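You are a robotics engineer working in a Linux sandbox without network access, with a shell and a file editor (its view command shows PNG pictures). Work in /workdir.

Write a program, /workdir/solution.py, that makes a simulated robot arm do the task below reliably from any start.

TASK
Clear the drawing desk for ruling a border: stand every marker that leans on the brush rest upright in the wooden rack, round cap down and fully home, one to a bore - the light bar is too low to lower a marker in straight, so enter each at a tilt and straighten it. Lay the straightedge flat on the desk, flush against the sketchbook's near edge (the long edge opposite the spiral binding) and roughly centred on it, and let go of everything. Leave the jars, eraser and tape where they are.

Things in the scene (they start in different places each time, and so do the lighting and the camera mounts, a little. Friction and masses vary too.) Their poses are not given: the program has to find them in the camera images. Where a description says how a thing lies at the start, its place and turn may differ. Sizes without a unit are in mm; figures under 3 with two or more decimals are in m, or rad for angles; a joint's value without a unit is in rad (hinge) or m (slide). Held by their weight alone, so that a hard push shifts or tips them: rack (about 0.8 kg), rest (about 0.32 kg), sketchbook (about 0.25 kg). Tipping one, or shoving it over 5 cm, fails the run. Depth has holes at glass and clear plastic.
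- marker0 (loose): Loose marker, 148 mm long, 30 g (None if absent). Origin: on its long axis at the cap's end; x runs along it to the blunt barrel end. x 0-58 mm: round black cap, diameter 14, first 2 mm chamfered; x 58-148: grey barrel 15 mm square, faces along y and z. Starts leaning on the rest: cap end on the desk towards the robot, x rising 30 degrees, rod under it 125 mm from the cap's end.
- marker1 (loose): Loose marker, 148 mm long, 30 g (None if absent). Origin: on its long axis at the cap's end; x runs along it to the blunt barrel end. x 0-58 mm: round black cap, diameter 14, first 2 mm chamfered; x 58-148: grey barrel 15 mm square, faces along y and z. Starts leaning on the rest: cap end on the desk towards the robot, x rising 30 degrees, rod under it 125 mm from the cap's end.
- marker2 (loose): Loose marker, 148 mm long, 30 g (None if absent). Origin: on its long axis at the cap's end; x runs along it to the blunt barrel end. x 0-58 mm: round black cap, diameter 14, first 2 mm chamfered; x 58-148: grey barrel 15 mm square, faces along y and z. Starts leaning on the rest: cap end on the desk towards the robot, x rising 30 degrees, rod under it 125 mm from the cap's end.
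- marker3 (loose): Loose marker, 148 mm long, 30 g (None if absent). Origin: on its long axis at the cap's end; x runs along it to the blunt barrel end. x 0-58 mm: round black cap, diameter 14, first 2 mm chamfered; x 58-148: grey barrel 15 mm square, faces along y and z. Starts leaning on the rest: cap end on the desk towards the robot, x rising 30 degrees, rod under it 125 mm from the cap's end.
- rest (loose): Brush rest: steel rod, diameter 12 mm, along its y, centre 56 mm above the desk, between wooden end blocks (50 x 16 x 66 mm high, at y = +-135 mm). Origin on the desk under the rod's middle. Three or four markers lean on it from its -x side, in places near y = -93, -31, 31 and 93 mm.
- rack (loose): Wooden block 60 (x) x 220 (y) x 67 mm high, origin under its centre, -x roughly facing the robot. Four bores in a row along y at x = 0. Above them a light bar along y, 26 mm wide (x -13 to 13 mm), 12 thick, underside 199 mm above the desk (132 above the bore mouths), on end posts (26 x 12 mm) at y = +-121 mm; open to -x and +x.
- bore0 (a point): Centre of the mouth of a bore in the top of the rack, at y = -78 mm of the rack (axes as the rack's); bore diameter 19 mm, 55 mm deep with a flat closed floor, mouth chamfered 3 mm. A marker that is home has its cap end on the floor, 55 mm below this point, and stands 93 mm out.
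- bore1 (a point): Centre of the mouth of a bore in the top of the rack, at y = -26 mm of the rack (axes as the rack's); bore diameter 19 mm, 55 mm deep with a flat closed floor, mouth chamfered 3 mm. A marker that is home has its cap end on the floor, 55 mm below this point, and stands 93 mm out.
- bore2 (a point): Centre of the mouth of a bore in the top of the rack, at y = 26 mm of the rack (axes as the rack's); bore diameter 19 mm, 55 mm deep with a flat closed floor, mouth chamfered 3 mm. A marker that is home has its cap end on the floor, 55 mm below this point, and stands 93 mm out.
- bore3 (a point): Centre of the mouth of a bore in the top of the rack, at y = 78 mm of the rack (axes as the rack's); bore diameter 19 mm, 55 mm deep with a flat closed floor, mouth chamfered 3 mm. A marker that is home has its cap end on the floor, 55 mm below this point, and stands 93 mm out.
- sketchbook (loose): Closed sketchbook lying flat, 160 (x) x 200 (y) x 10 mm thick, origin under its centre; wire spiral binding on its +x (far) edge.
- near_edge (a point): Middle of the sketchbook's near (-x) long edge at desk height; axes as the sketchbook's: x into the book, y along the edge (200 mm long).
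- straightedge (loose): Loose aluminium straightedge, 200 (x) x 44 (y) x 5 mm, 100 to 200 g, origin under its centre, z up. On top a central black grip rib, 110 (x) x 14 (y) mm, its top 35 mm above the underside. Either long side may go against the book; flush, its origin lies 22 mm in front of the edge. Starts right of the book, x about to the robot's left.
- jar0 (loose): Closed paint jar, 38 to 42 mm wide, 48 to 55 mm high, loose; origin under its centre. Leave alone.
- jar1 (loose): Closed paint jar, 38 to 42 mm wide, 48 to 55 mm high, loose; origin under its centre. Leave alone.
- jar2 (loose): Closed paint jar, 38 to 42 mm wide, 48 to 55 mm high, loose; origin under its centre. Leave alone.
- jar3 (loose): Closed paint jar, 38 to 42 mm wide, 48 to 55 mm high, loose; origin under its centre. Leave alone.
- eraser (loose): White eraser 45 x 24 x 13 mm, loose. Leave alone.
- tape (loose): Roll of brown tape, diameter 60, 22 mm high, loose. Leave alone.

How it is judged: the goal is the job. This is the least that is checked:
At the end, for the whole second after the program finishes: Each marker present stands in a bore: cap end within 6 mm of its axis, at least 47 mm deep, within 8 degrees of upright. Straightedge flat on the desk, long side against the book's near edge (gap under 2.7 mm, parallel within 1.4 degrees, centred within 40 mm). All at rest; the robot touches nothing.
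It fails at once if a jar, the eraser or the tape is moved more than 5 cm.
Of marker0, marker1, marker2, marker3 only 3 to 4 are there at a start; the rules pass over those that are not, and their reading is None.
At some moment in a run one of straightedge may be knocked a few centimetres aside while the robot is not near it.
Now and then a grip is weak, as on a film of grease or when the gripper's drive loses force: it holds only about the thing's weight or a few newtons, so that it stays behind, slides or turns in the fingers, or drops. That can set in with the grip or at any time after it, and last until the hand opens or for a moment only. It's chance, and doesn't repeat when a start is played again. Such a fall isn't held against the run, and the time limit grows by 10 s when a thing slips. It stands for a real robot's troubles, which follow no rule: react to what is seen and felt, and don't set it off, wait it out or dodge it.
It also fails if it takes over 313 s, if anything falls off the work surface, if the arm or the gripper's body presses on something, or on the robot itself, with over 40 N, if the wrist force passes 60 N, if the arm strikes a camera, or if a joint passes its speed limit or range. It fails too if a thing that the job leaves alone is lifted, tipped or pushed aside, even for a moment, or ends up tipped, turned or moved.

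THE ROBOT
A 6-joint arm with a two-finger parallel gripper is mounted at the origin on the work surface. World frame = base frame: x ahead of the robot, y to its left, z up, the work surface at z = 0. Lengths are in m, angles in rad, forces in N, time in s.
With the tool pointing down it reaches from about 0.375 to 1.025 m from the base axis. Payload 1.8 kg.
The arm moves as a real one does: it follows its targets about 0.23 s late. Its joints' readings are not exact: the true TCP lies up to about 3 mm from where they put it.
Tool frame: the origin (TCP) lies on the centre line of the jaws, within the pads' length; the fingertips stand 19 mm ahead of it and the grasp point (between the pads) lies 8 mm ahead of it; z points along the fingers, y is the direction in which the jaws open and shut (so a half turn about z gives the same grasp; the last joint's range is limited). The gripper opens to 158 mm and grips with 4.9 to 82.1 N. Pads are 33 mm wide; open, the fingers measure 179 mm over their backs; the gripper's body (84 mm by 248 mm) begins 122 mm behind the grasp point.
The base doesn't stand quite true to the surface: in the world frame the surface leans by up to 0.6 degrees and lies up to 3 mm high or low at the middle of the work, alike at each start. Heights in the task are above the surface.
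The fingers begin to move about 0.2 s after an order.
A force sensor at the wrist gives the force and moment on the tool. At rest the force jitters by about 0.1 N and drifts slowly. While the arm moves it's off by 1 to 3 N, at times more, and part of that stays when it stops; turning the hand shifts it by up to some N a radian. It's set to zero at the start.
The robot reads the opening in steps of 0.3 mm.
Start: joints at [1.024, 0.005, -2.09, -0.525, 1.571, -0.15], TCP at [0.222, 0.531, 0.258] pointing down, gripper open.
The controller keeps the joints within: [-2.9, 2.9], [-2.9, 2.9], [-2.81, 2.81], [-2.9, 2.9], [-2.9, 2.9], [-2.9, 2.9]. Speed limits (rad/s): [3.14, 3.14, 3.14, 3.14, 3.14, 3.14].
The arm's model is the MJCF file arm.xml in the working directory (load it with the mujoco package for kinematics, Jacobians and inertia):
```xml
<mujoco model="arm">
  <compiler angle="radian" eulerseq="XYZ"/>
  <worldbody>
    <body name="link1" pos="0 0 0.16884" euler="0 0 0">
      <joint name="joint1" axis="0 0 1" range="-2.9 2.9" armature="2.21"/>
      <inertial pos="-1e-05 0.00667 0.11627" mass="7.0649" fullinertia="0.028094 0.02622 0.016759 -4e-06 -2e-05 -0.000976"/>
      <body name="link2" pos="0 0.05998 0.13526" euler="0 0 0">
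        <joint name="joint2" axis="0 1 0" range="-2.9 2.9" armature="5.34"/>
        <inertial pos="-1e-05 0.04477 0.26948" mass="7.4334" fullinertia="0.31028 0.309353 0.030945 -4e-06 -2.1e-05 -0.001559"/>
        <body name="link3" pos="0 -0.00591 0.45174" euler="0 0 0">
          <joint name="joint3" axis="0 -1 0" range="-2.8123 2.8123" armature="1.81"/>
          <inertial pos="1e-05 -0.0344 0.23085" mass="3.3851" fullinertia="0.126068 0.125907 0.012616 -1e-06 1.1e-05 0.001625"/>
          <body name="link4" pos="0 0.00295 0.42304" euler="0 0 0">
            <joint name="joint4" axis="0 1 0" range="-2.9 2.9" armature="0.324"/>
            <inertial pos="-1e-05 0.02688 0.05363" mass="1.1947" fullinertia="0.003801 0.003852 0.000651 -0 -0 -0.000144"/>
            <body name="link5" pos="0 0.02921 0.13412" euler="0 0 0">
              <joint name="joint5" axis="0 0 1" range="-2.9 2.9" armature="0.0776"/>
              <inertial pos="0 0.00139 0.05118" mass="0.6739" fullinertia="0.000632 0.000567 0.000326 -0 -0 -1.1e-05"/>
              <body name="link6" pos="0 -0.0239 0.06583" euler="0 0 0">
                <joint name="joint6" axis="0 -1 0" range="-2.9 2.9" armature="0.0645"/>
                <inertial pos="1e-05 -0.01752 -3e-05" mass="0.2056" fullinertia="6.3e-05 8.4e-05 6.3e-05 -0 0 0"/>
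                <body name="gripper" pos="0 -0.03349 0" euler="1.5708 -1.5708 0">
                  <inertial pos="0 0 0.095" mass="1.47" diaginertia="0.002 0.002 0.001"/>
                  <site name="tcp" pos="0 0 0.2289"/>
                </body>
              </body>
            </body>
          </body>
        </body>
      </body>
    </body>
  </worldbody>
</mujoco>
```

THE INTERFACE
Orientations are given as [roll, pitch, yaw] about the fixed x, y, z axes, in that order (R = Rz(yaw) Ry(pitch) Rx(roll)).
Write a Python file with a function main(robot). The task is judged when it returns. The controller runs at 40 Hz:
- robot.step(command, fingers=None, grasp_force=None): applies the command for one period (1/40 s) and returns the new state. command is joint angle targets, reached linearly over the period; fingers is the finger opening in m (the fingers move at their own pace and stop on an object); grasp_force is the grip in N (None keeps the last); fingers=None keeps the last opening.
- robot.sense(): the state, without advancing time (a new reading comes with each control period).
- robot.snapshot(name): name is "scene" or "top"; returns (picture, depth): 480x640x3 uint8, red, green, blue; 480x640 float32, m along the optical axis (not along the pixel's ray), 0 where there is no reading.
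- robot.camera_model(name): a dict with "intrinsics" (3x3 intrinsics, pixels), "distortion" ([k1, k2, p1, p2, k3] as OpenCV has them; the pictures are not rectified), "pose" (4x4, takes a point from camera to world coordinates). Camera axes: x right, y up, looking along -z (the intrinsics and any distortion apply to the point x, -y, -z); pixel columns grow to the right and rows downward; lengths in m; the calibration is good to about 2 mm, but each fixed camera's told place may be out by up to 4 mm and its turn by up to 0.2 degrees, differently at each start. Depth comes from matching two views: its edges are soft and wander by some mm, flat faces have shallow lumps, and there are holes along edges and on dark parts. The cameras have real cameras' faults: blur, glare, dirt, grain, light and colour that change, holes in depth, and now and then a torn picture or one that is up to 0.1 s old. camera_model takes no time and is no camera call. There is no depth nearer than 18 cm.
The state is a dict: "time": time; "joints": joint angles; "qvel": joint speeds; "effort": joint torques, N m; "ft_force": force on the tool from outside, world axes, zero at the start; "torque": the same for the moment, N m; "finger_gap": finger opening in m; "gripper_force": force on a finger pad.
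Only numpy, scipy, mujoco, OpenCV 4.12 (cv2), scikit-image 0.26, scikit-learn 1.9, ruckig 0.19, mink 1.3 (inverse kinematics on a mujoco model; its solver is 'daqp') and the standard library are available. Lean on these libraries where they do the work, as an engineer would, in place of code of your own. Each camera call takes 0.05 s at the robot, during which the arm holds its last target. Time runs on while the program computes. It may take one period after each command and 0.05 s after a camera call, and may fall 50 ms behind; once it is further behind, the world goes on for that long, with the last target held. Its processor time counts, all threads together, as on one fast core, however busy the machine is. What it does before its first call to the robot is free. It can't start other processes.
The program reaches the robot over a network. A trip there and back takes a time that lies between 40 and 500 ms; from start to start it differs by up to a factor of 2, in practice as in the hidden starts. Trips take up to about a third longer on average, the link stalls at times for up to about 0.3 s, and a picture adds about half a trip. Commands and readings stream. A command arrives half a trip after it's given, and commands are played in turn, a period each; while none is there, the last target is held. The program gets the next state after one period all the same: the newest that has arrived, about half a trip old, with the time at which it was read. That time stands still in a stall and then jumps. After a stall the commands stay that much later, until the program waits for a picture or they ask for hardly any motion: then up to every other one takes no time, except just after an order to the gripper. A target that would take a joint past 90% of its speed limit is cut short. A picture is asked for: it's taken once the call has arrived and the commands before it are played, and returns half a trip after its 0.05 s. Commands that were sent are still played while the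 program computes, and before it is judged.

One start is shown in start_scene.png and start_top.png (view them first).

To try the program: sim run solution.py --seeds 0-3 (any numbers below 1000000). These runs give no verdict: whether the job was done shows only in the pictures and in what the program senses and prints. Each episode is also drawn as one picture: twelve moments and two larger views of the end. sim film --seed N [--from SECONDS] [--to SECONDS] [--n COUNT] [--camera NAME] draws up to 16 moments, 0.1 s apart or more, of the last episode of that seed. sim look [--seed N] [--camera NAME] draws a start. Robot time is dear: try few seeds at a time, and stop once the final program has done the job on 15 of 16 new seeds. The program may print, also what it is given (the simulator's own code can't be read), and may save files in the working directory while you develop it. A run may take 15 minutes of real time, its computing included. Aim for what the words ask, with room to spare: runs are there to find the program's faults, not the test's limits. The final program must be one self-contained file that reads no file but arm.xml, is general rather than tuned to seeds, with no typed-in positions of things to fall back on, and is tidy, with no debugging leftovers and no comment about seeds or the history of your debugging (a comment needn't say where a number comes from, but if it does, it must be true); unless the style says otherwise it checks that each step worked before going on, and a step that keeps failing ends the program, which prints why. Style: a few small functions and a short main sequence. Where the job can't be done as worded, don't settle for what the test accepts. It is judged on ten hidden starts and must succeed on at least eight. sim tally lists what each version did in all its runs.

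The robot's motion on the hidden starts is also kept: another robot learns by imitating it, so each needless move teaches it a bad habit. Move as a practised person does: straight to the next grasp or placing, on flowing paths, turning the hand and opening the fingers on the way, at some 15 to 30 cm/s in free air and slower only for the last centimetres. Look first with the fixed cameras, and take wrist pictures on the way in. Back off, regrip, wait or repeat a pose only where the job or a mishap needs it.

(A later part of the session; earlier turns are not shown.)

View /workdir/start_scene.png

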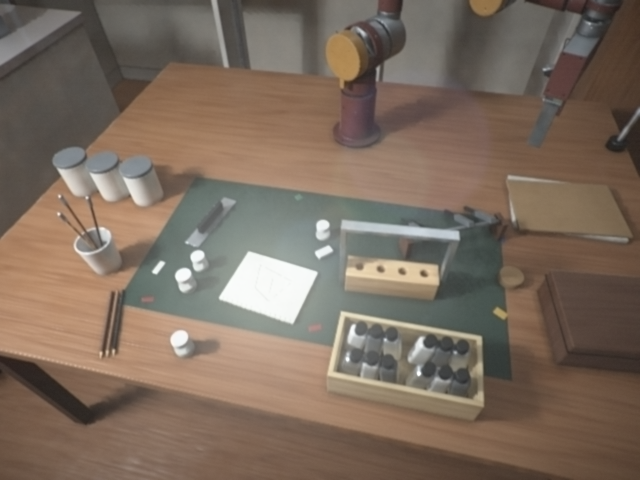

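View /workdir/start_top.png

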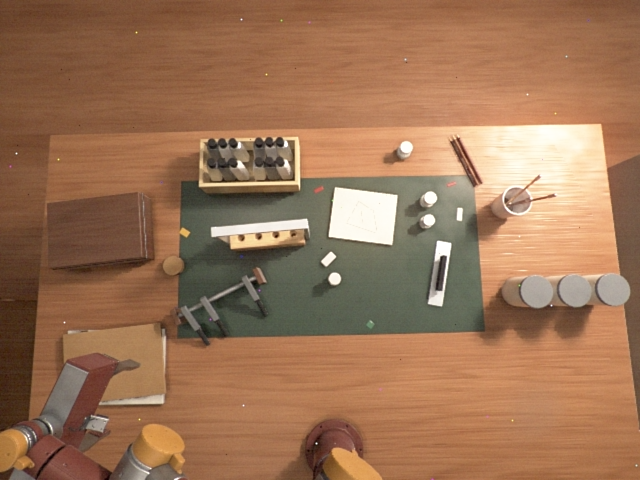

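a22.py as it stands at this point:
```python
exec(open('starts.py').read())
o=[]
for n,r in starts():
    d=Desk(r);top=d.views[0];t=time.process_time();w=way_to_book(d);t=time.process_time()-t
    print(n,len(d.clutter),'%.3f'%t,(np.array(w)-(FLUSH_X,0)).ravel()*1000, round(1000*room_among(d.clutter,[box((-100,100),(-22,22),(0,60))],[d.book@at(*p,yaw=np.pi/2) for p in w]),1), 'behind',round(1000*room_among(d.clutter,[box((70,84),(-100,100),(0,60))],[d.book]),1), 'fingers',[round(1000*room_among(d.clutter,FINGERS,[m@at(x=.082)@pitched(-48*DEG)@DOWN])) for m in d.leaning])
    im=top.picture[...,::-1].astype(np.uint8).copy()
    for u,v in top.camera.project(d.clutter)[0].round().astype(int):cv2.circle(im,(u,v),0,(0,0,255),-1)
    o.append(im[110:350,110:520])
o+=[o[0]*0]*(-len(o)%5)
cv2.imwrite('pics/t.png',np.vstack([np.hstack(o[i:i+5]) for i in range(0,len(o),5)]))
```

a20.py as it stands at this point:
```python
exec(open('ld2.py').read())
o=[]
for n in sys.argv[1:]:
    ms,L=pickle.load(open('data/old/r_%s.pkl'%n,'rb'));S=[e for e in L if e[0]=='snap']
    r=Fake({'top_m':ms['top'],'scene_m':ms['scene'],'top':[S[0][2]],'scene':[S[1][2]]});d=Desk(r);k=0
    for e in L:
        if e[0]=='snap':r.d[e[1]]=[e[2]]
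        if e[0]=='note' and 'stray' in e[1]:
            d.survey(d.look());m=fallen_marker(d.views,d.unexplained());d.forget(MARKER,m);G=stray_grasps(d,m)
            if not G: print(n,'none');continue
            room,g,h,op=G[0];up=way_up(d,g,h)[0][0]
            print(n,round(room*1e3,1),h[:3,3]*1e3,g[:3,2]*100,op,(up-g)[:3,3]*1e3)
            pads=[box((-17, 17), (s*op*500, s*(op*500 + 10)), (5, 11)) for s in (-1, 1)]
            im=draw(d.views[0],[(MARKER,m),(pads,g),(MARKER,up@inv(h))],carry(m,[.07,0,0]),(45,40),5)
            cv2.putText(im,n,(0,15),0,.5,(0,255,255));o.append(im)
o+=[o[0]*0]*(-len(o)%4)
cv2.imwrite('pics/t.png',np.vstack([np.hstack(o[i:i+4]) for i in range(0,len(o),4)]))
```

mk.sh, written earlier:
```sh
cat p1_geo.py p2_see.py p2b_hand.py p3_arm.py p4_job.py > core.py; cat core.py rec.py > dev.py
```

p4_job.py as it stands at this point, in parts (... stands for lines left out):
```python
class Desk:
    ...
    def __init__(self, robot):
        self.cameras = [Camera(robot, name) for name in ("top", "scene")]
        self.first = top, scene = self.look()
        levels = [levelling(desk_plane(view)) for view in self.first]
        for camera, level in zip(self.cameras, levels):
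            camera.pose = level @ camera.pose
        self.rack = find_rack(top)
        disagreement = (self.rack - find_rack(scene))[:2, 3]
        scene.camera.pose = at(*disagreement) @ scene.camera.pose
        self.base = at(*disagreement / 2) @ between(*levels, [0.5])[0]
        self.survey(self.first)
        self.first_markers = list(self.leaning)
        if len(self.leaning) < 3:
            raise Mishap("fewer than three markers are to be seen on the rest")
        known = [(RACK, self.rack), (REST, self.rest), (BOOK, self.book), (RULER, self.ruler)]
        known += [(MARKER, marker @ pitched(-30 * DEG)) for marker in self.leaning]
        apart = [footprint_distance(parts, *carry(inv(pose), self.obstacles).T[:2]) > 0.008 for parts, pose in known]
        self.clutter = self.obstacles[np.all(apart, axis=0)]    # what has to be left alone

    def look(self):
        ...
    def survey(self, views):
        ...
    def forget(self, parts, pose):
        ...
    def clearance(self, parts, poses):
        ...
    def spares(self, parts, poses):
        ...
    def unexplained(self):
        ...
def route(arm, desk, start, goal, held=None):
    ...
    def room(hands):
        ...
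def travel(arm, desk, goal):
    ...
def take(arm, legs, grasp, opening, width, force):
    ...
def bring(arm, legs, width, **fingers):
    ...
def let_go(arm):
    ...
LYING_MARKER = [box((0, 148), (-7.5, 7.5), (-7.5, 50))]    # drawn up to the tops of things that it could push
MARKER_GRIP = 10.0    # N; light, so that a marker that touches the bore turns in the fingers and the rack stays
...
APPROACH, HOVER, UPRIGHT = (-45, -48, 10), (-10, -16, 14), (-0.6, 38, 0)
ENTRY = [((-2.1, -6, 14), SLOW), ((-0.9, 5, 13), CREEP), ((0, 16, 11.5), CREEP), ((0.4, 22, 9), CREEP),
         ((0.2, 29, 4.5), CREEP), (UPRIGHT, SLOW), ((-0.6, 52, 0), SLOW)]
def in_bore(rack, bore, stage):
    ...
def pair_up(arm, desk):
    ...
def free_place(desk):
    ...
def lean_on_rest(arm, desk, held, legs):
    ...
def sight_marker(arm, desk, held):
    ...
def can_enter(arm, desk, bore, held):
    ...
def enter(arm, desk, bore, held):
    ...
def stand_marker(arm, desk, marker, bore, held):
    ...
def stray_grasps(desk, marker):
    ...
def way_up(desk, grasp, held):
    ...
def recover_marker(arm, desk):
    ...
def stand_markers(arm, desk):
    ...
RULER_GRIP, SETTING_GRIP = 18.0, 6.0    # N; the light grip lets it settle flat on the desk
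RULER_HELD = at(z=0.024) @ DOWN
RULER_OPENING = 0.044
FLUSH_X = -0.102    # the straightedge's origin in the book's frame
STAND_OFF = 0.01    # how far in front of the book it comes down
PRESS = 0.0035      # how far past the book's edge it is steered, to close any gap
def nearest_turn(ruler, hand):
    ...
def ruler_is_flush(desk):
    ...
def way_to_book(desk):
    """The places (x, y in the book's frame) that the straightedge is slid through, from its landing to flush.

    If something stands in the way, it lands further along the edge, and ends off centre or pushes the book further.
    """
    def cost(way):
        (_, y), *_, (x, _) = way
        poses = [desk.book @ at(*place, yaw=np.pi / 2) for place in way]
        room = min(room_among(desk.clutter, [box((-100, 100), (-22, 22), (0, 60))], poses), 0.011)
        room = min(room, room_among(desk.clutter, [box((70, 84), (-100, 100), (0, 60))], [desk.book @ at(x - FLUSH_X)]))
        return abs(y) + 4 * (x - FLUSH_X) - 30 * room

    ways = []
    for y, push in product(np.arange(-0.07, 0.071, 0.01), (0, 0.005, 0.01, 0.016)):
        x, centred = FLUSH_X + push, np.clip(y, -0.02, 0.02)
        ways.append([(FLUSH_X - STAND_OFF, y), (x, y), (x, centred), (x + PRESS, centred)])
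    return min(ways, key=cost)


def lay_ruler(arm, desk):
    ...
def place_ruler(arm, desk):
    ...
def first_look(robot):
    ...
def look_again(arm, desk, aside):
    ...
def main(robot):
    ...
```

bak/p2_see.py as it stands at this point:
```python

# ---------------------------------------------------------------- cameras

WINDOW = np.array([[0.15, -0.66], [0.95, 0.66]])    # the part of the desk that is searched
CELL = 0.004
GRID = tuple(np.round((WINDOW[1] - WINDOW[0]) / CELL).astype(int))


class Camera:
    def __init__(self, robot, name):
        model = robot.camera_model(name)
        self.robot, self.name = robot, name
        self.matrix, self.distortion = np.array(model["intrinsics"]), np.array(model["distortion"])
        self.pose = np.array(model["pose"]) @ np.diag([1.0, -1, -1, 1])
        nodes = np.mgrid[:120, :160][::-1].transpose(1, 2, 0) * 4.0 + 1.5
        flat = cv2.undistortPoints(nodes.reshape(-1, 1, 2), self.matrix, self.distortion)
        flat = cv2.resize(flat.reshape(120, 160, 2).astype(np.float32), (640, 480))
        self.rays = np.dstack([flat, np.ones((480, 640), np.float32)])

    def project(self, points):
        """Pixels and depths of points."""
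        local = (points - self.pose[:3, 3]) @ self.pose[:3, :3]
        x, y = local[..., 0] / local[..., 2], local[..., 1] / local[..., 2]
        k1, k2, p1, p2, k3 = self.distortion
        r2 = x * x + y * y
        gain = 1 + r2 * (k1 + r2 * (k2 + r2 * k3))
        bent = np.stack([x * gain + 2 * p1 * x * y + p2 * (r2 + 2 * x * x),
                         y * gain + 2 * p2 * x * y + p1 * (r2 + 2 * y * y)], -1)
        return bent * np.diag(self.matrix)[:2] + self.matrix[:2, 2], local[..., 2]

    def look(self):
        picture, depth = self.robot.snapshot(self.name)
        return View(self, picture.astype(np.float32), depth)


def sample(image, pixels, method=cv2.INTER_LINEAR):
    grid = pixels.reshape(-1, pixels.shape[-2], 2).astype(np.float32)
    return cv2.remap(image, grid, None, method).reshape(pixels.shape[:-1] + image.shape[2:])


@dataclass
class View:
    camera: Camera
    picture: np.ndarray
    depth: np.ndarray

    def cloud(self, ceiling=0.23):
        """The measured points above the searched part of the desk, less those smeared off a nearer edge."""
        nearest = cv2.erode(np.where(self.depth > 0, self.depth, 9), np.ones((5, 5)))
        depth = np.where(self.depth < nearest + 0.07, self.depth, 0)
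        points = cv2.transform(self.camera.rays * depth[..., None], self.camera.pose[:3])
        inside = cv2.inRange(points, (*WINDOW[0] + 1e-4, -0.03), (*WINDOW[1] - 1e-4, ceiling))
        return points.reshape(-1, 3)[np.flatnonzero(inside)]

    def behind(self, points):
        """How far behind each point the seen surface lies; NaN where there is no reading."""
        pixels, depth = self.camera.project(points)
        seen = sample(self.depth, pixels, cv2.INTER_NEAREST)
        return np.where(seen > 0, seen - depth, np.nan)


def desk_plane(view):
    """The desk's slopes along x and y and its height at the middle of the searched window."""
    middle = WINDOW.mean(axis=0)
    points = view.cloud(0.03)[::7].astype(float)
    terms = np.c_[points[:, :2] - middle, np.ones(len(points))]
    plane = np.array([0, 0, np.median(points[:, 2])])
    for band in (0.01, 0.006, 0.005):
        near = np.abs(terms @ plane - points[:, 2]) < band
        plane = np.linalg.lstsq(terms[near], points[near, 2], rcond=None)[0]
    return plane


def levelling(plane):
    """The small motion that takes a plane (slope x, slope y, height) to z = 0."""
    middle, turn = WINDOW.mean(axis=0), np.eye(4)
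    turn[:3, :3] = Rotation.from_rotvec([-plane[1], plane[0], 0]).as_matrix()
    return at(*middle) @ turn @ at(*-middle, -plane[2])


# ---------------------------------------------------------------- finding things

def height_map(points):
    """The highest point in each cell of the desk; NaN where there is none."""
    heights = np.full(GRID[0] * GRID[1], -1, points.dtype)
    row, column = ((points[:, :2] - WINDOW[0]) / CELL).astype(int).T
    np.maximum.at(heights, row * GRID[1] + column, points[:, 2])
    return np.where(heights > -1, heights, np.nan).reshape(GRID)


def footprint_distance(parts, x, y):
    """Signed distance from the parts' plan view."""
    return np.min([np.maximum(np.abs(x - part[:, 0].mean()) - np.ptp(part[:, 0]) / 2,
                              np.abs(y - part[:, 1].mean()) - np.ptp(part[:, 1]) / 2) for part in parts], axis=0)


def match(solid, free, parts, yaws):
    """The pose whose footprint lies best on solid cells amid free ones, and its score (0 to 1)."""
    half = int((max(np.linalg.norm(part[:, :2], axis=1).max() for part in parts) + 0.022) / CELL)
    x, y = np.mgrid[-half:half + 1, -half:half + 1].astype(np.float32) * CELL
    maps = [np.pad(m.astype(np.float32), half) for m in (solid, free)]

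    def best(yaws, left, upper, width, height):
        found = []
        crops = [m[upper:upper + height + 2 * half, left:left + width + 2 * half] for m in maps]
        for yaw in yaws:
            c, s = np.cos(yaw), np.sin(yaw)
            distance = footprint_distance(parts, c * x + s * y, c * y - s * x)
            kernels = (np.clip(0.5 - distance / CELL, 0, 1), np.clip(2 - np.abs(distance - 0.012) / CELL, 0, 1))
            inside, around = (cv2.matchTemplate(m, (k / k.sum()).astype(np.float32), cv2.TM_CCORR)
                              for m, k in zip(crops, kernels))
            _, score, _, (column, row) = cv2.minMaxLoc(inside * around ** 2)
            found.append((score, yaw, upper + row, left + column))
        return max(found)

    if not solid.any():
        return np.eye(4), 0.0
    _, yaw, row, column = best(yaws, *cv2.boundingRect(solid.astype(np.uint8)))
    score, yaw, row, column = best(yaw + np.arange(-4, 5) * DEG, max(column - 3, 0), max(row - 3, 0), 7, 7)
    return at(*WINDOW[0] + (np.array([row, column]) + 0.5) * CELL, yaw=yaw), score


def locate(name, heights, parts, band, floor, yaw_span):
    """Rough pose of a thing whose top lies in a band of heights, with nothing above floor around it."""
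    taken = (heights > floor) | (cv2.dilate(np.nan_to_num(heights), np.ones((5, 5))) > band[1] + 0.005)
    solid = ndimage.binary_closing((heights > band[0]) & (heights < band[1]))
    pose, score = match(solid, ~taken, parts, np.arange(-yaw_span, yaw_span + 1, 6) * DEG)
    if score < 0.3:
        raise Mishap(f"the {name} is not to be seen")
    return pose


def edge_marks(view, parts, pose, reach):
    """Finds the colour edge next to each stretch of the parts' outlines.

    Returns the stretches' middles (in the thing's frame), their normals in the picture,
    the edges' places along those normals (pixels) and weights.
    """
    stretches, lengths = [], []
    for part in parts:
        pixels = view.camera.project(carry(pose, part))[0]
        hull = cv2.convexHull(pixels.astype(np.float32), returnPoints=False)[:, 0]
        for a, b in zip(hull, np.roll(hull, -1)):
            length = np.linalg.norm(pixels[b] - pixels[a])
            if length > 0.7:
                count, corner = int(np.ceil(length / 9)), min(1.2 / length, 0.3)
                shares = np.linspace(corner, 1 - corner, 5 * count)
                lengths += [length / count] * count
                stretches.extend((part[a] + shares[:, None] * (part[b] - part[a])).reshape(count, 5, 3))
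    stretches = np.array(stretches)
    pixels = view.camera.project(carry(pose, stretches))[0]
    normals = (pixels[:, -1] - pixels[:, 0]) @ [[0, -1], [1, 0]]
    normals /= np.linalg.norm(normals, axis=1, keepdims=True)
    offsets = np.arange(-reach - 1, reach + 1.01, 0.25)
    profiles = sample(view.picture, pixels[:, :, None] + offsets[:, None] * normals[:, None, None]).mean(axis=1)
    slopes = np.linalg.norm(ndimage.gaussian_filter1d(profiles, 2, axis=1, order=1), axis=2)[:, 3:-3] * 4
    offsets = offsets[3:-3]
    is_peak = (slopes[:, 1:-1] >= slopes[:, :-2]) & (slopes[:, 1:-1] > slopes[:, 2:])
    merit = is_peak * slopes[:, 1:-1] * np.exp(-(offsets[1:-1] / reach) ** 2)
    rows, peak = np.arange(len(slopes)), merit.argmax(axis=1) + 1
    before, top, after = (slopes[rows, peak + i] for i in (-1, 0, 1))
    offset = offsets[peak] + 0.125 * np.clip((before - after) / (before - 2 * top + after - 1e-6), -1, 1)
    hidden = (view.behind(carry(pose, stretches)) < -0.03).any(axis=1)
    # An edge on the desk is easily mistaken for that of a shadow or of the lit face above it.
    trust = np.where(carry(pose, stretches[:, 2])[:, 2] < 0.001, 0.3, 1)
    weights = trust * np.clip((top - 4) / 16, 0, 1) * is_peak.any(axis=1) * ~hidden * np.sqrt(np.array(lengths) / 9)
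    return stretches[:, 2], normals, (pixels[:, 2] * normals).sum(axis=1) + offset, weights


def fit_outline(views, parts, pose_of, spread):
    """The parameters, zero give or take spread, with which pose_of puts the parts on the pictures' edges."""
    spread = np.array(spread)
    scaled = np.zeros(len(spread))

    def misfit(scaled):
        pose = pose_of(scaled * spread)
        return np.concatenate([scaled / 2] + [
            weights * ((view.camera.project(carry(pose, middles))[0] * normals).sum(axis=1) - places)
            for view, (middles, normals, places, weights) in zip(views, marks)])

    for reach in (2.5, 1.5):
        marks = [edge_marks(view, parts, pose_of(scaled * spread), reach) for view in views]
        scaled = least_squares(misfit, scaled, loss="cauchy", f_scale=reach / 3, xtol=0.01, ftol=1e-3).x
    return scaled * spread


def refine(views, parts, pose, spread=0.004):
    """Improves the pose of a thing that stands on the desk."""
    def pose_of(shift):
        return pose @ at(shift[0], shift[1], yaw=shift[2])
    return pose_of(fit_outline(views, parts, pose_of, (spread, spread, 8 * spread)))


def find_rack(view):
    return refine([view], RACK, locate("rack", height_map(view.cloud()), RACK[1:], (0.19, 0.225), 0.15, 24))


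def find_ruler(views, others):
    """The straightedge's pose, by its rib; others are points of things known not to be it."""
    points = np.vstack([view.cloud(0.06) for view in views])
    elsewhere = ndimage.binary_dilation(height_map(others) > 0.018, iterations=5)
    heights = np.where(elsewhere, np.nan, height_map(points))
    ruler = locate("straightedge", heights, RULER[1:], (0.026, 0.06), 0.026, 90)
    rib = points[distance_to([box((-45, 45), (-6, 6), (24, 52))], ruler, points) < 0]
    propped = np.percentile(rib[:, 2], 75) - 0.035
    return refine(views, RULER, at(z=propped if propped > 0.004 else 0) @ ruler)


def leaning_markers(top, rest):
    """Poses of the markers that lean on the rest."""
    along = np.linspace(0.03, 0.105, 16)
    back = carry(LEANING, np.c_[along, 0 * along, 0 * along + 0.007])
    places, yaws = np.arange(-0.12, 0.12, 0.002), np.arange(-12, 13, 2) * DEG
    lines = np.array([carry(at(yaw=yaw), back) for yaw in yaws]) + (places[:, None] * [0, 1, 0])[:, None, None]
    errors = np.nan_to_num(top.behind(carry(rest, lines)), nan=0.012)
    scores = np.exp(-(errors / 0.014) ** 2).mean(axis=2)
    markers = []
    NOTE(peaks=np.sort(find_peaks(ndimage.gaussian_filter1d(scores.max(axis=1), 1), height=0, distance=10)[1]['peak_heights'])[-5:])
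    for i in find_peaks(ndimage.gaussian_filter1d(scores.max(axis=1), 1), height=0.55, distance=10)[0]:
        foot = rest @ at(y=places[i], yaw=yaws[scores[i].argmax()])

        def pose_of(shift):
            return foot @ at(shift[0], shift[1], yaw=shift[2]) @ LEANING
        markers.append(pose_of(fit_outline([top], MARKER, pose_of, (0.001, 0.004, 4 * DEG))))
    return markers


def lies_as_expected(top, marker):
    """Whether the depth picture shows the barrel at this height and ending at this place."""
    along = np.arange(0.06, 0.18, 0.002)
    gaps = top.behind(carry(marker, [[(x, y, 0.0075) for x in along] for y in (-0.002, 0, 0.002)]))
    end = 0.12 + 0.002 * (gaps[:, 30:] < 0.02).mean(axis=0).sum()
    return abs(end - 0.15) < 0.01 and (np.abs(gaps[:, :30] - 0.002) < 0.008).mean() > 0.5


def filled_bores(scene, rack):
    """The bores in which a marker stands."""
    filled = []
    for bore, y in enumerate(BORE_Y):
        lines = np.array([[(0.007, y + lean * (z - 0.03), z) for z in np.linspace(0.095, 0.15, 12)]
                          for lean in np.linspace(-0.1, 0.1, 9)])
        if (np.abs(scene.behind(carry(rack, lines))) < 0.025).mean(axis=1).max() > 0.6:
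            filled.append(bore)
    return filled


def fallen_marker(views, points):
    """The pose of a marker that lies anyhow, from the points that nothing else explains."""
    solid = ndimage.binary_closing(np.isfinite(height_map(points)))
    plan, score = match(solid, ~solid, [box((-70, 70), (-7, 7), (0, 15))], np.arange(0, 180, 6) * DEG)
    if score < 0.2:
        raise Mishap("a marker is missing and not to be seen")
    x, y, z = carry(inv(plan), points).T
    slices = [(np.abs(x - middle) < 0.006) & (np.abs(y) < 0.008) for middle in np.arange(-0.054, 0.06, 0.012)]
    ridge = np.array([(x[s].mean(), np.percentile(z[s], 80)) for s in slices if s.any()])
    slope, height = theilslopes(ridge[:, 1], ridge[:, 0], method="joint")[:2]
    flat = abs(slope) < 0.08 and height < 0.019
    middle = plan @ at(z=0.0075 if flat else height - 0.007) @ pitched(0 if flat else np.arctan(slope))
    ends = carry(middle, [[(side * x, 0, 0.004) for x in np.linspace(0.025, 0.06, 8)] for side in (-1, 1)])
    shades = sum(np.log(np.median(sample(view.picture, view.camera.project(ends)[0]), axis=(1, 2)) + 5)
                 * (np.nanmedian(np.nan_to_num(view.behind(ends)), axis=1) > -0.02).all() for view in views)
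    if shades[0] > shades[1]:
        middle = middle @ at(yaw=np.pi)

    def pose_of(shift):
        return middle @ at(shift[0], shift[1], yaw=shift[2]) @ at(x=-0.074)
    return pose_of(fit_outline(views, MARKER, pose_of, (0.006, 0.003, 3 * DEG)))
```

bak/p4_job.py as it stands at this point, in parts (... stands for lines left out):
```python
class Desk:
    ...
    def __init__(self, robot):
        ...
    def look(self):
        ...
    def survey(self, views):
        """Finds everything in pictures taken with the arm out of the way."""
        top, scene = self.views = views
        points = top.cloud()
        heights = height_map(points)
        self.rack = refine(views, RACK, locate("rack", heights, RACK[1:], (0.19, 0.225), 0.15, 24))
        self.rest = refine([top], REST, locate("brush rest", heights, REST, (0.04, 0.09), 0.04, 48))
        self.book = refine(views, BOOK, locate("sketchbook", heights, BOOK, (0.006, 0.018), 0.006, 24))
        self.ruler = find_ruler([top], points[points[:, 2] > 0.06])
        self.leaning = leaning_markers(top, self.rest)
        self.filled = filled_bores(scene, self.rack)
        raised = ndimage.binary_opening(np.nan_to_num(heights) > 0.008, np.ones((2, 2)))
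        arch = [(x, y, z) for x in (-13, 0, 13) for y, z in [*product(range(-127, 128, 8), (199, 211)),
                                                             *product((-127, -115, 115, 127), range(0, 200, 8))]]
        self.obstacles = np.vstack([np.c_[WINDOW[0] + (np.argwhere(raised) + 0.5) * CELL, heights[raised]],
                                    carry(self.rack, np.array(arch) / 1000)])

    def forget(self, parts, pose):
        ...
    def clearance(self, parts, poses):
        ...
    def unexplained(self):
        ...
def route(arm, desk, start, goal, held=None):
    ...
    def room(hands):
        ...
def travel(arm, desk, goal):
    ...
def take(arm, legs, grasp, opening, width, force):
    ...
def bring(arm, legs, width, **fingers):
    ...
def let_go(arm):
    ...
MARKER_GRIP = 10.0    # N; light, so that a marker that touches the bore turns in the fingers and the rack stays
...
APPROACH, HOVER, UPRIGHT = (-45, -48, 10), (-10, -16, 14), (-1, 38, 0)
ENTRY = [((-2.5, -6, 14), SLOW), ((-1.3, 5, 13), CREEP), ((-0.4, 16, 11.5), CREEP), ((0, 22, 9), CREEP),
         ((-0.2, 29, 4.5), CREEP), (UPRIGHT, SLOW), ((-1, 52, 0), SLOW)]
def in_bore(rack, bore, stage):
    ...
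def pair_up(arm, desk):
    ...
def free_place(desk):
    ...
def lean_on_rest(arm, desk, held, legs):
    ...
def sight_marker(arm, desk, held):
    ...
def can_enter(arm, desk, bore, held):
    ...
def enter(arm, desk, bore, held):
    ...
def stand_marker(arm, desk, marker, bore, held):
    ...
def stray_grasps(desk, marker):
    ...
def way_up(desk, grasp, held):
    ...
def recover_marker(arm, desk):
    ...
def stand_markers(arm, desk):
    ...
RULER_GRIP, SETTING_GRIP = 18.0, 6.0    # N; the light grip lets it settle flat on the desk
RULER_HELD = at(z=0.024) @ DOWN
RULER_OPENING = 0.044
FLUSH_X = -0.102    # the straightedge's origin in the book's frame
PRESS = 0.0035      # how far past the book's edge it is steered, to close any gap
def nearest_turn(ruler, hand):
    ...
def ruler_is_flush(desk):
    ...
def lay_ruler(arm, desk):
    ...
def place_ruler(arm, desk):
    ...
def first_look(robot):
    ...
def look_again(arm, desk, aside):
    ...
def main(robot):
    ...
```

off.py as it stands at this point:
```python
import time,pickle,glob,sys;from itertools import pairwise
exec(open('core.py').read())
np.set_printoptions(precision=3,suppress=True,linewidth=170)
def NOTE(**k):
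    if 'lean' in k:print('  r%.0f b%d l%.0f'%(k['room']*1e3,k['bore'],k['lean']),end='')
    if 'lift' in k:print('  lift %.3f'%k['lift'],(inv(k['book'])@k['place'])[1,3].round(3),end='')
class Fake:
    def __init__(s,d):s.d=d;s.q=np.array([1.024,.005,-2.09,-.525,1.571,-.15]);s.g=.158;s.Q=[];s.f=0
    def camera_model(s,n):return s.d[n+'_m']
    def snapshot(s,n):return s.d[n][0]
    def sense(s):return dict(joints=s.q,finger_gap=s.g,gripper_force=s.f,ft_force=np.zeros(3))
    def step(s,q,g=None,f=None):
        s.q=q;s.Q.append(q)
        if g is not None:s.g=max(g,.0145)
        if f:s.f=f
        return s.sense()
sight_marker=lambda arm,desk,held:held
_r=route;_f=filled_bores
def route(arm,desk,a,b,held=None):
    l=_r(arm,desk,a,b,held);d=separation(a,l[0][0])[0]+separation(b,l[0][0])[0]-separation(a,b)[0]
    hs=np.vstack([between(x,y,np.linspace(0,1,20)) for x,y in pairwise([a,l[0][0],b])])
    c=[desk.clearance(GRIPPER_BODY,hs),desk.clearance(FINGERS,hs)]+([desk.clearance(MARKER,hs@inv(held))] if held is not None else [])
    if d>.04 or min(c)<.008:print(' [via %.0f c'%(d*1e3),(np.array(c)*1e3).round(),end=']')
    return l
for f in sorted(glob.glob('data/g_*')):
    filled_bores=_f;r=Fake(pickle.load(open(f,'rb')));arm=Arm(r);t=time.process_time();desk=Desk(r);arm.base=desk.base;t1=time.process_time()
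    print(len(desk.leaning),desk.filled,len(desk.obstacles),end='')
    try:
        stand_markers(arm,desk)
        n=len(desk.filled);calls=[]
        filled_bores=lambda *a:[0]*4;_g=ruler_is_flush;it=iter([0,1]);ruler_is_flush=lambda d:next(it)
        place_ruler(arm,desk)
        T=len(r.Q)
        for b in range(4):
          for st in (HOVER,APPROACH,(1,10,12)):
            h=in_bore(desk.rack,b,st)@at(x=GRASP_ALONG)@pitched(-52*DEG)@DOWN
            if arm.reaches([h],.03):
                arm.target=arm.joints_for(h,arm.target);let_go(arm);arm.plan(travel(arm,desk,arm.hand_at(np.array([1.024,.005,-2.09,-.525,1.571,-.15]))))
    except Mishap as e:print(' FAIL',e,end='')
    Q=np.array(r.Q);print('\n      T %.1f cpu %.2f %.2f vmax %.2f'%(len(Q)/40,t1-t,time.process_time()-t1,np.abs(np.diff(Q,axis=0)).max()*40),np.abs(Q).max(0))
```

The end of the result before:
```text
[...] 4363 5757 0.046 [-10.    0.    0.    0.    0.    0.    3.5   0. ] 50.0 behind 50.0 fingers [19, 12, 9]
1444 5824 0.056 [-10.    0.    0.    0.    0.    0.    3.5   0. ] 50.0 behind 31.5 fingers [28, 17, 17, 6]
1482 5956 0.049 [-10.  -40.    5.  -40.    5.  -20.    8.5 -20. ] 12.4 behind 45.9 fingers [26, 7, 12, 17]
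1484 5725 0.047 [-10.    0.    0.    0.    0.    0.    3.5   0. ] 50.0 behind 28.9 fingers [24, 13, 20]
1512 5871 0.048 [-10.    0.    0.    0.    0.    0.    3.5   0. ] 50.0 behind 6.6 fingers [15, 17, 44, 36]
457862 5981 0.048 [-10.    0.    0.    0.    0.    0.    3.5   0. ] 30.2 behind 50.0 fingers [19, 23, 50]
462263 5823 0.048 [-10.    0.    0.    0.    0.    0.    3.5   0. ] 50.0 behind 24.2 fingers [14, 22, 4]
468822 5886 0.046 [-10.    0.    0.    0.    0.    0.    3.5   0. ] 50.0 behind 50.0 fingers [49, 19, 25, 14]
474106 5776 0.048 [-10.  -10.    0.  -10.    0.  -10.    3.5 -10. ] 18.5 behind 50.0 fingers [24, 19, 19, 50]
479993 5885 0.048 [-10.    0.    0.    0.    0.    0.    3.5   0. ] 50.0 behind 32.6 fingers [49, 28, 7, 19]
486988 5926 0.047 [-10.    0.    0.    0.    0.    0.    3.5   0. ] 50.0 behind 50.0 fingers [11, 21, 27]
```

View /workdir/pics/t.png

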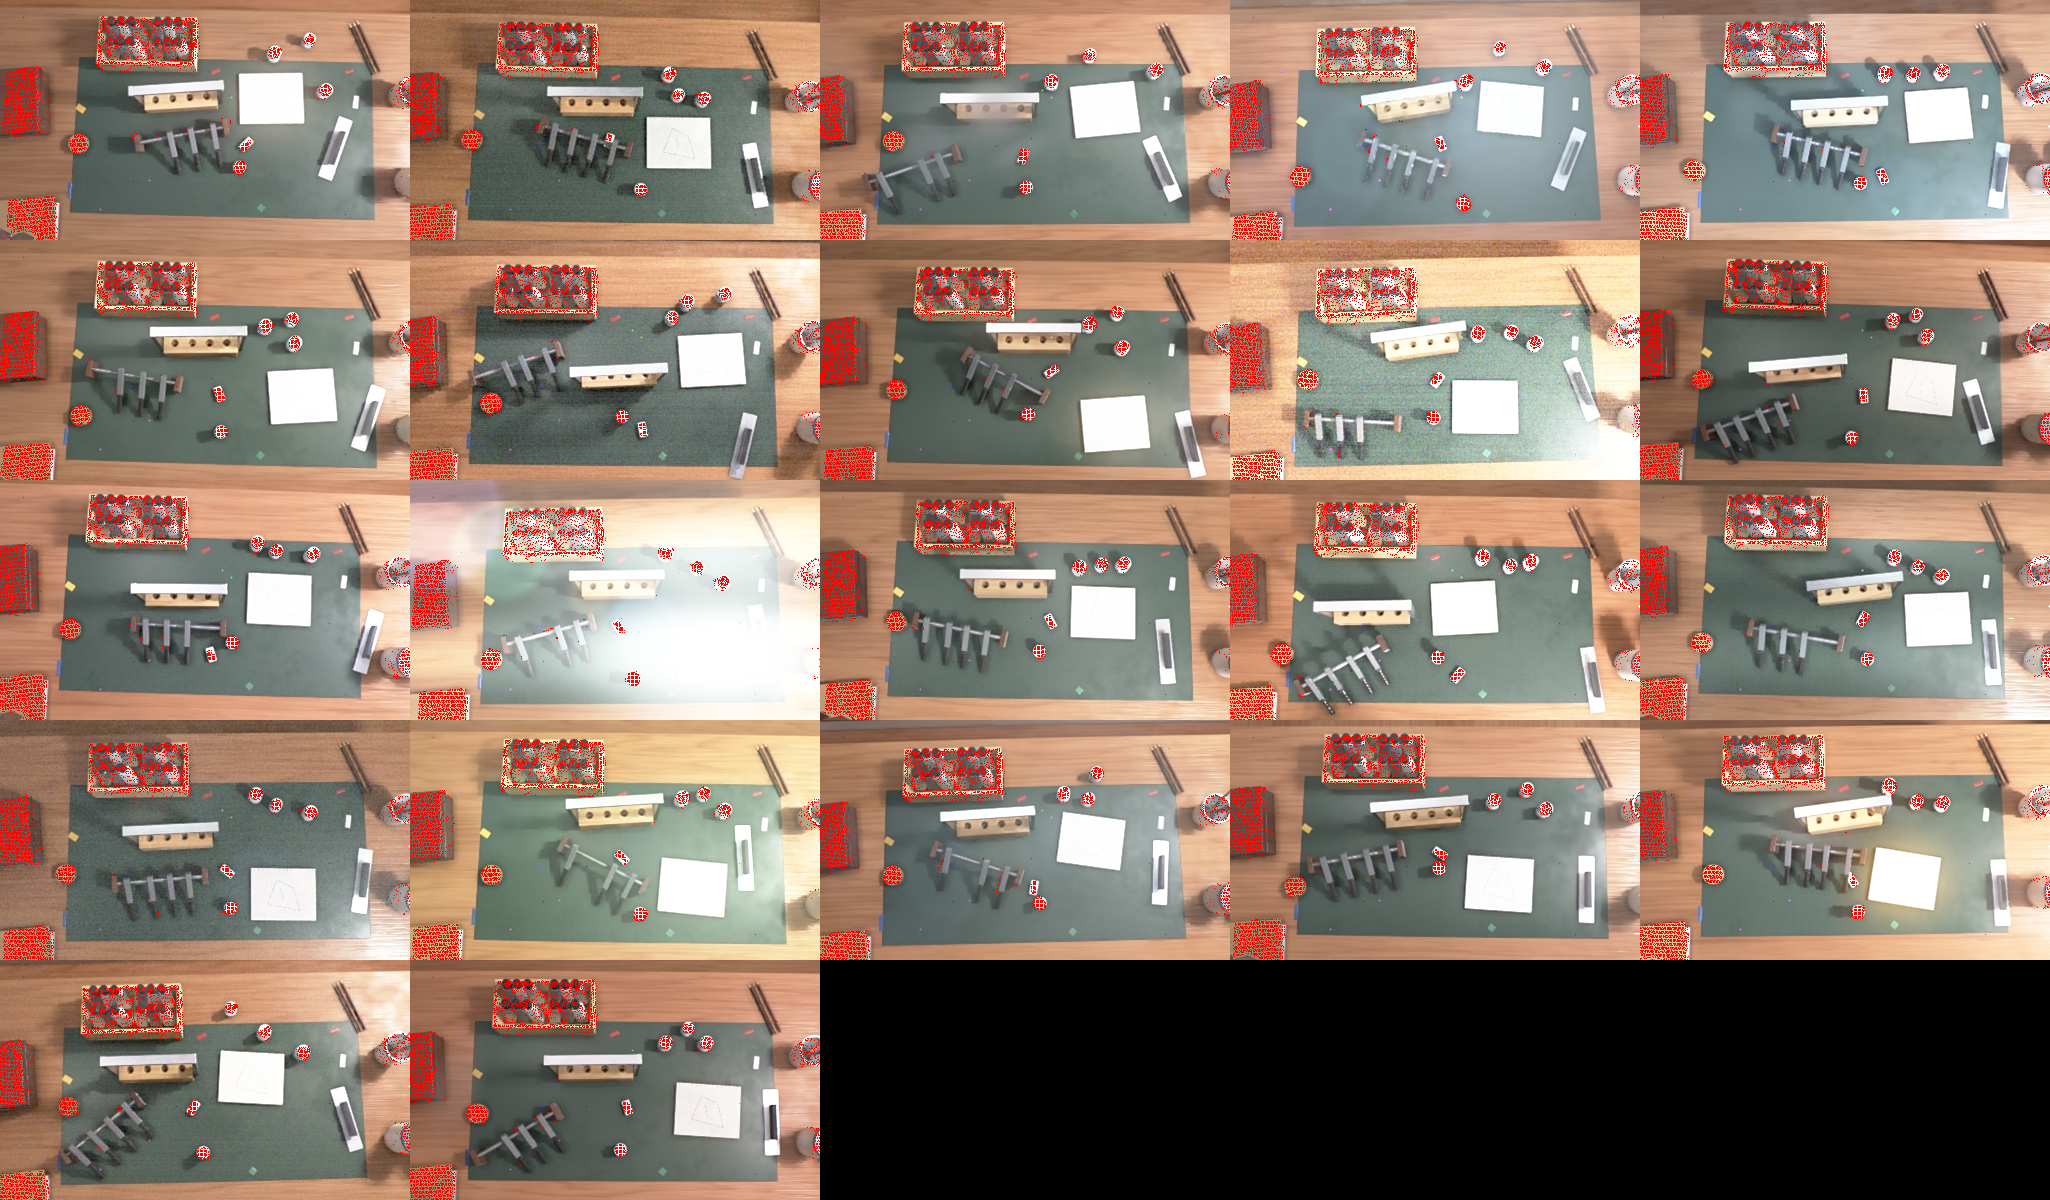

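```bash
cd /workdir; python - <<'E'
def sub(f,a,b):
    s=open(f).read();assert s.count(a)==1,(f,a,s.count(a));open(f,'w').write(s.replace(a,b))
f='p4_job.py'
s=open(f).read()
i=s.index('        known = [(RACK, self.rack), (REST, self.rest), (BOOK');j=s.index('    def look(self)')
s=s[:i]+'''        self.clutter = self.find_clutter()

'''+s[j:]
open(f,'w').write(s)
sub(f,'''        raised = ndimage.binary_opening(np.nan_to_num(heights) > 0.008, np.ones((2, 2)))
''','')
sub(f,'''np.vstack([np.c_[WINDOW[0] + (np.argwhere(raised) + 0.5) * CELL, heights[raised]],
                                    carry(self.rack, np.array(arch) / 1000)])
''','''np.vstack([raised_points(heights, 2), carry(self.rack, np.array(arch) / 1000)])

    def find_clutter(self):
        """Points of the things that have no part in the job and must be left alone."""
        known = [(RACK, self.rack), (REST, self.rest), (BOOK, self.book), (RULER, self.ruler)]
        known += [(MARKER, marker @ pitched(-30 * DEG)) for marker in self.leaning]
        apart = [footprint_distance(parts, *carry(inv(pose), self.obstacles).T[:2]) > 0.008 for parts, pose in known]
        return raised_points(height_map(self.obstacles[np.all(apart, axis=0)]), 3)
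''')
sub('p2_see.py','''def footprint_distance''','''def raised_points(heights, width):
    """The cells that stand clear of the desk, in patches at least width cells wide."""
    raised = ndimage.binary_opening(np.nan_to_num(heights) > 0.008, np.ones((width, width)))
    return np.c_[WINDOW[0] + (np.argwhere(raised) + 0.5) * CELL, heights[raised]]


def footprint_distance''')
sub(f,'''    def cost(way):
        (_, y), *_, (x, _) = way
        poses = [desk.book @ at(*place, yaw=np.pi / 2) for place in way]
        room = min(room_among(desk.clutter, [box((-100, 100), (-22, 22), (0, 60))], poses), 0.011)
        room = min(room, room_among(desk.clutter, [box((70, 84), (-100, 100), (0, 60))], [desk.book @ at(x - FLUSH_X)]))
        return abs(y) + 4 * (x - FLUSH_X) - 30 * room

    ways = []
    for y, push in product(np.arange(-0.07, 0.071, 0.01), (0, 0.005, 0.01, 0.016)):
        x, centred = FLUSH_X + push, np.clip(y, -0.02, 0.02)
        ways.append([(FLUSH_X - STAND_OFF, y), (x, y), (x, centred), (x + PRESS, centred)])
    return min(ways, key=cost)
''','''    others = np.vstack([desk.clutter, desk.obstacles[desk.obstacles[:, 2] > 0.025]])
    options = []
    for y, push in product(np.arange(-0.07, 0.071, 0.01), (0, 0.005, 0.01, 0.016)):
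        x, centred = FLUSH_X + push, np.clip(y, -0.02, 0.02)
        way = [(FLUSH_X - STAND_OFF, y), (x, y), (x, centred), (x + PRESS, centred)]
        in_front = room_among(others, [box((-22, 22), (-100, 100), (0, 70))], [desk.book @ at(*place) for place in way])
        behind = room_among(others, [box((70, 84), (-100, 100), (0, 70))], [desk.book @ at(push + PRESS)])
        options.append((abs(y) + 4 * push - 30 * (min(in_front, 0.011) + min(behind, 0.008)), way))
    return min(options)[1]
''')
E
sh mk.sh; python a22.py; python a20.py 484933 461131 462123; sed -i "s/(inv(k\['book'\])@k\['place'\])\[1,3\].round(3)/k['way'][0][1].round(3)/" off.py; python off.py
```

View /workdir/pics/t.png

```text
7524 5190 0.069 [-10.  -30.    0.  -30.    0.  -20.    3.5 -20. ] 10.7 behind 34.6 fingers [48, 50, 50]
7590 5347 0.062 [-10.  -10.    0.  -10.    0.  -10.    3.5 -10. ] 14.2 behind 34.1 fingers [49, 50, 50, 50]
7629 5396 0.060 [-10.    0.    0.    0.    0.    0.    3.5   0. ] 50.0 behind 42.8 fingers [50, 50, 50]
7819 5016 0.060 [-10.    0.    0.    0.    0.    0.    3.5   0. ] 50.0 behind 30.0 fingers [50, 50, 50, 50]
6927 5341 0.061 [-10.    0.    0.    0.    0.    0.    3.5   0. ] 50.0 behind 27.3 fingers [20, 50, 50, 50]
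6945 5256 0.059 [-10.    0.    0.    0.    0.    0.    3.5   0. ] 50.0 behind 50.0 fingers [50, 50, 50]
6963 5261 0.060 [-10.    0.    0.    0.    0.    0.    3.5   0. ] 50.0 behind 34.5 fingers [50, 50, 40]
7004 5098 0.058 [-10.    0.    0.    0.    0.    0.    3.5   0. ] 50.0 behind 50.0 fingers [39, 50, 50]
3843 5284 0.059 [-10.    0.    0.    0.    0.    0.    3.5   0. ] 50.0 behind 38.6 fingers [50, 50, 50]
3984 5313 0.060 [-10.    0.    0.    0.    0.    0.    3.5   0. ] 50.0 behind 49.6 fingers [50, 50, 50, 50]
4306 5280 0.060 [-10.    0.    0.    0.    0.    0.    3.5   0. ] 26.4 behind 37.2 fingers [44, 50, 50]
4363 5172 0.058 [-10.    0.    0.    0.    0.    0.    3.5   0. ] 50.0 behind 50.0 fingers [50, 50, 50]
1444 5236 0.069 [-10.    0.    0.    0.    0.    0.    3.5   0. ] 50.0 behind 31.5 fingers [50, 50, 50, 50]
1482 5365 0.061 [-10.  -40.    5.  -40.    5.  -20.    8.5 -20. ] 12.4 behind 46.0 fingers [50, 50, 50, 50]
1484 5211 0.061 [-10.    0.    0.    0.    0.    0.    3.5   0. ] 50.0 behind 28.9 fingers [50, 50, 50]
1512 5306 0.059 [-10.    0.    0.    0.    0.    0.    3.5   0. ] 50.0 behind 50.0 fingers [50, 50, 50, 50]
457862 5510 0.060 [-10.    0.    0.    0.    0.    0.    3.5   0. ] 33.9 behind 50.0 fingers [25, 50, 50]
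462263 5288 0.061 [-10.    0.    0.    0.    0.    0.    3.5   0. ] 50.0 behind 24.2 fingers [50, 50, 50]
468822 5398 0.058 [-10.    0.    0.    0.    0.    0.    3.5   0. ] 50.0 behind 50.0 fingers [50, 50, 50, 50]
474106 5243 0.060 [-10.    0.    0.    0.    0.    0.    3.5   0. ] 11.0 behind 50.0 fingers [28, 50, 50, 50]
479993 5323 0.060 [-10.    0.    0.    0.    0.    0.    3.5   0. ] 50.0 behind 32.6 fingers [50, 50, 50, 50]
486988 5435 0.059 [-10.    0.    0.    0.    0.    0.    3.5   0. ] 50.0 behind 50.0 fingers [50, 50, 50]
484933 6.0 [82.  0.  8.] [ 49.1   2.6 -87.1] 0.028 [0. 0. 4.]
461131 5.5 [68.  0.  8.] [ 10.2  -3.1 -99.4] 0.028 [0. 0. 4.]
462123 none
462123 -6.1 [40.   0.  15.5] [ 44.6 -36.  -81.9] 0.06580000000000001 [-46.7  37.7   4. ]
462123 none
3 [] 9151  r41 b0 l18  r44 b1 l18  r49 b2 l18  lift 0.035 -0.03
      T 34.1 cpu 0.42 1.73 vmax 67.24 [1.024 0.96  2.512 2.674 1.755 1.12 ]
4 [] 9640  r41 b0 l18  r27 b1 l18  r25 b2 l18  r26 b3 l18  lift 0.041 -0.01
      T 43.1 cpu 0.43 1.69 vmax 79.26 [1.024 0.946 2.519 2.661 1.749 2.129]
3 [] 9120  r50 b1 l18  r50 b2 l18  r50 b3 l18  lift 0.035 0.0
      T 33.9 cpu 0.39 2.00 vmax 84.23 [1.024 0.95  2.54  2.699 1.785 2.203]
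4 [] 9175  r50 b0 l18  r48 b1 l18  r39 b2 l18  r41 b3 l18  lift 0.034 0.0
      T 41.9 cpu 0.42 1.67 vmax 64.82 [1.024 0.959 2.531 2.656 1.879 1.24 ]
4 [] 9413  r27 b0 l18  r23 b1 l16  r22 b2 l16  r23 b3 l16  lift 0.033 0.0
      T 43.2 cpu 0.42 1.72 vmax 69.57 [1.024 1.005 2.604 2.826 1.886 0.912]
3 [] 9318  r50 b1 l18  r50 b2 l18  r50 b3 l18  lift 0.036 0.0
      T 33.9 cpu 0.41 1.68 vmax 63.93 [1.024 0.953 2.543 2.678 1.788 0.807]
3 [] 9240  r33 b1 l22  r39 b2 l22  r50 b3 l22 [via 49 c [41.  9.]] [via 80 c [50. 21. 39.]]  lift 0.034 0.0
      T 34.8 cpu 0.41 2.17 vmax 74.26 [1.024 0.936 2.723 2.816 1.979 0.909]
3 [] 9435  r24 b1 l18  r27 b2 l18  r27 b3 l18  lift 0.037 0.0
      T 34.7 cpu 0.39 1.64 vmax 89.28 [1.024 0.949 2.638 2.629 1.834 2.48 ]
3 [] 9127  r50 b1 l18  r50 b2 l18  r50 b3 l18  lift 0.038 0.0
      T 34.5 cpu 0.39 1.59 vmax 71.37 [1.024 0.958 2.677 2.654 1.87  2.045]
4 [] 9514  r25 b3 l18  r29 b0 l20  r43 b1 l20  r48 b2 l20  lift 0.038 0.0
      T 43.0 cpu 0.41 1.78 vmax 76.81 [1.024 0.988 2.69  2.833 1.784 2.103]
3 [] 9321  r28 b1 l18  r30 b2 l18  r30 b3 l18  lift 0.033 0.0
      T 35.2 cpu 0.38 1.69 vmax 72.28 [1.024 0.986 2.639 2.834 1.746 1.077]
3 [] 9037  r29 b1 l18  r47 b2 l18  r50 b3 l18  lift 0.039 0.0
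      T 34.0 cpu 0.40 1.63 vmax 87.26 [1.024 0.954 2.58  2.687 1.807 2.407]
4 [] 9345  r50 b0 l18  r50 b1 l18  r50 b2 l18  r50 b3 l18  lift 0.039 0.0
      T 42.8 cpu 0.39 1.74 vmax 78.48 [1.024 0.962 2.605 2.722 1.77  2.094]
4 [] 9468  r25 b3 l12  r26 b0 l20  r50 b1 l18  r30 b2 l18  lift 0.044 -0.04
      T 44.1 cpu 0.43 1.71 vmax 80.94 [1.024 1.04  2.729 2.803 1.768 2.01 ]
3 [] 9358  r50 b1 l18  r50 b2 l18  r50 b3 l18  lift 0.038 0.0
      T 34.5 cpu 0.39 1.87 vmax 76.20 [1.024 0.992 2.631 2.811 2.033 2.333]
4 [] 9542  r50 b0 l18  r50 b1 l18  r50 b2 l18  r50 b3 l18  lift 0.037 0.0
      T 43.4 cpu 0.41 1.61 vmax 68.59 [1.024 0.979 2.672 2.799 1.726 0.895]
```

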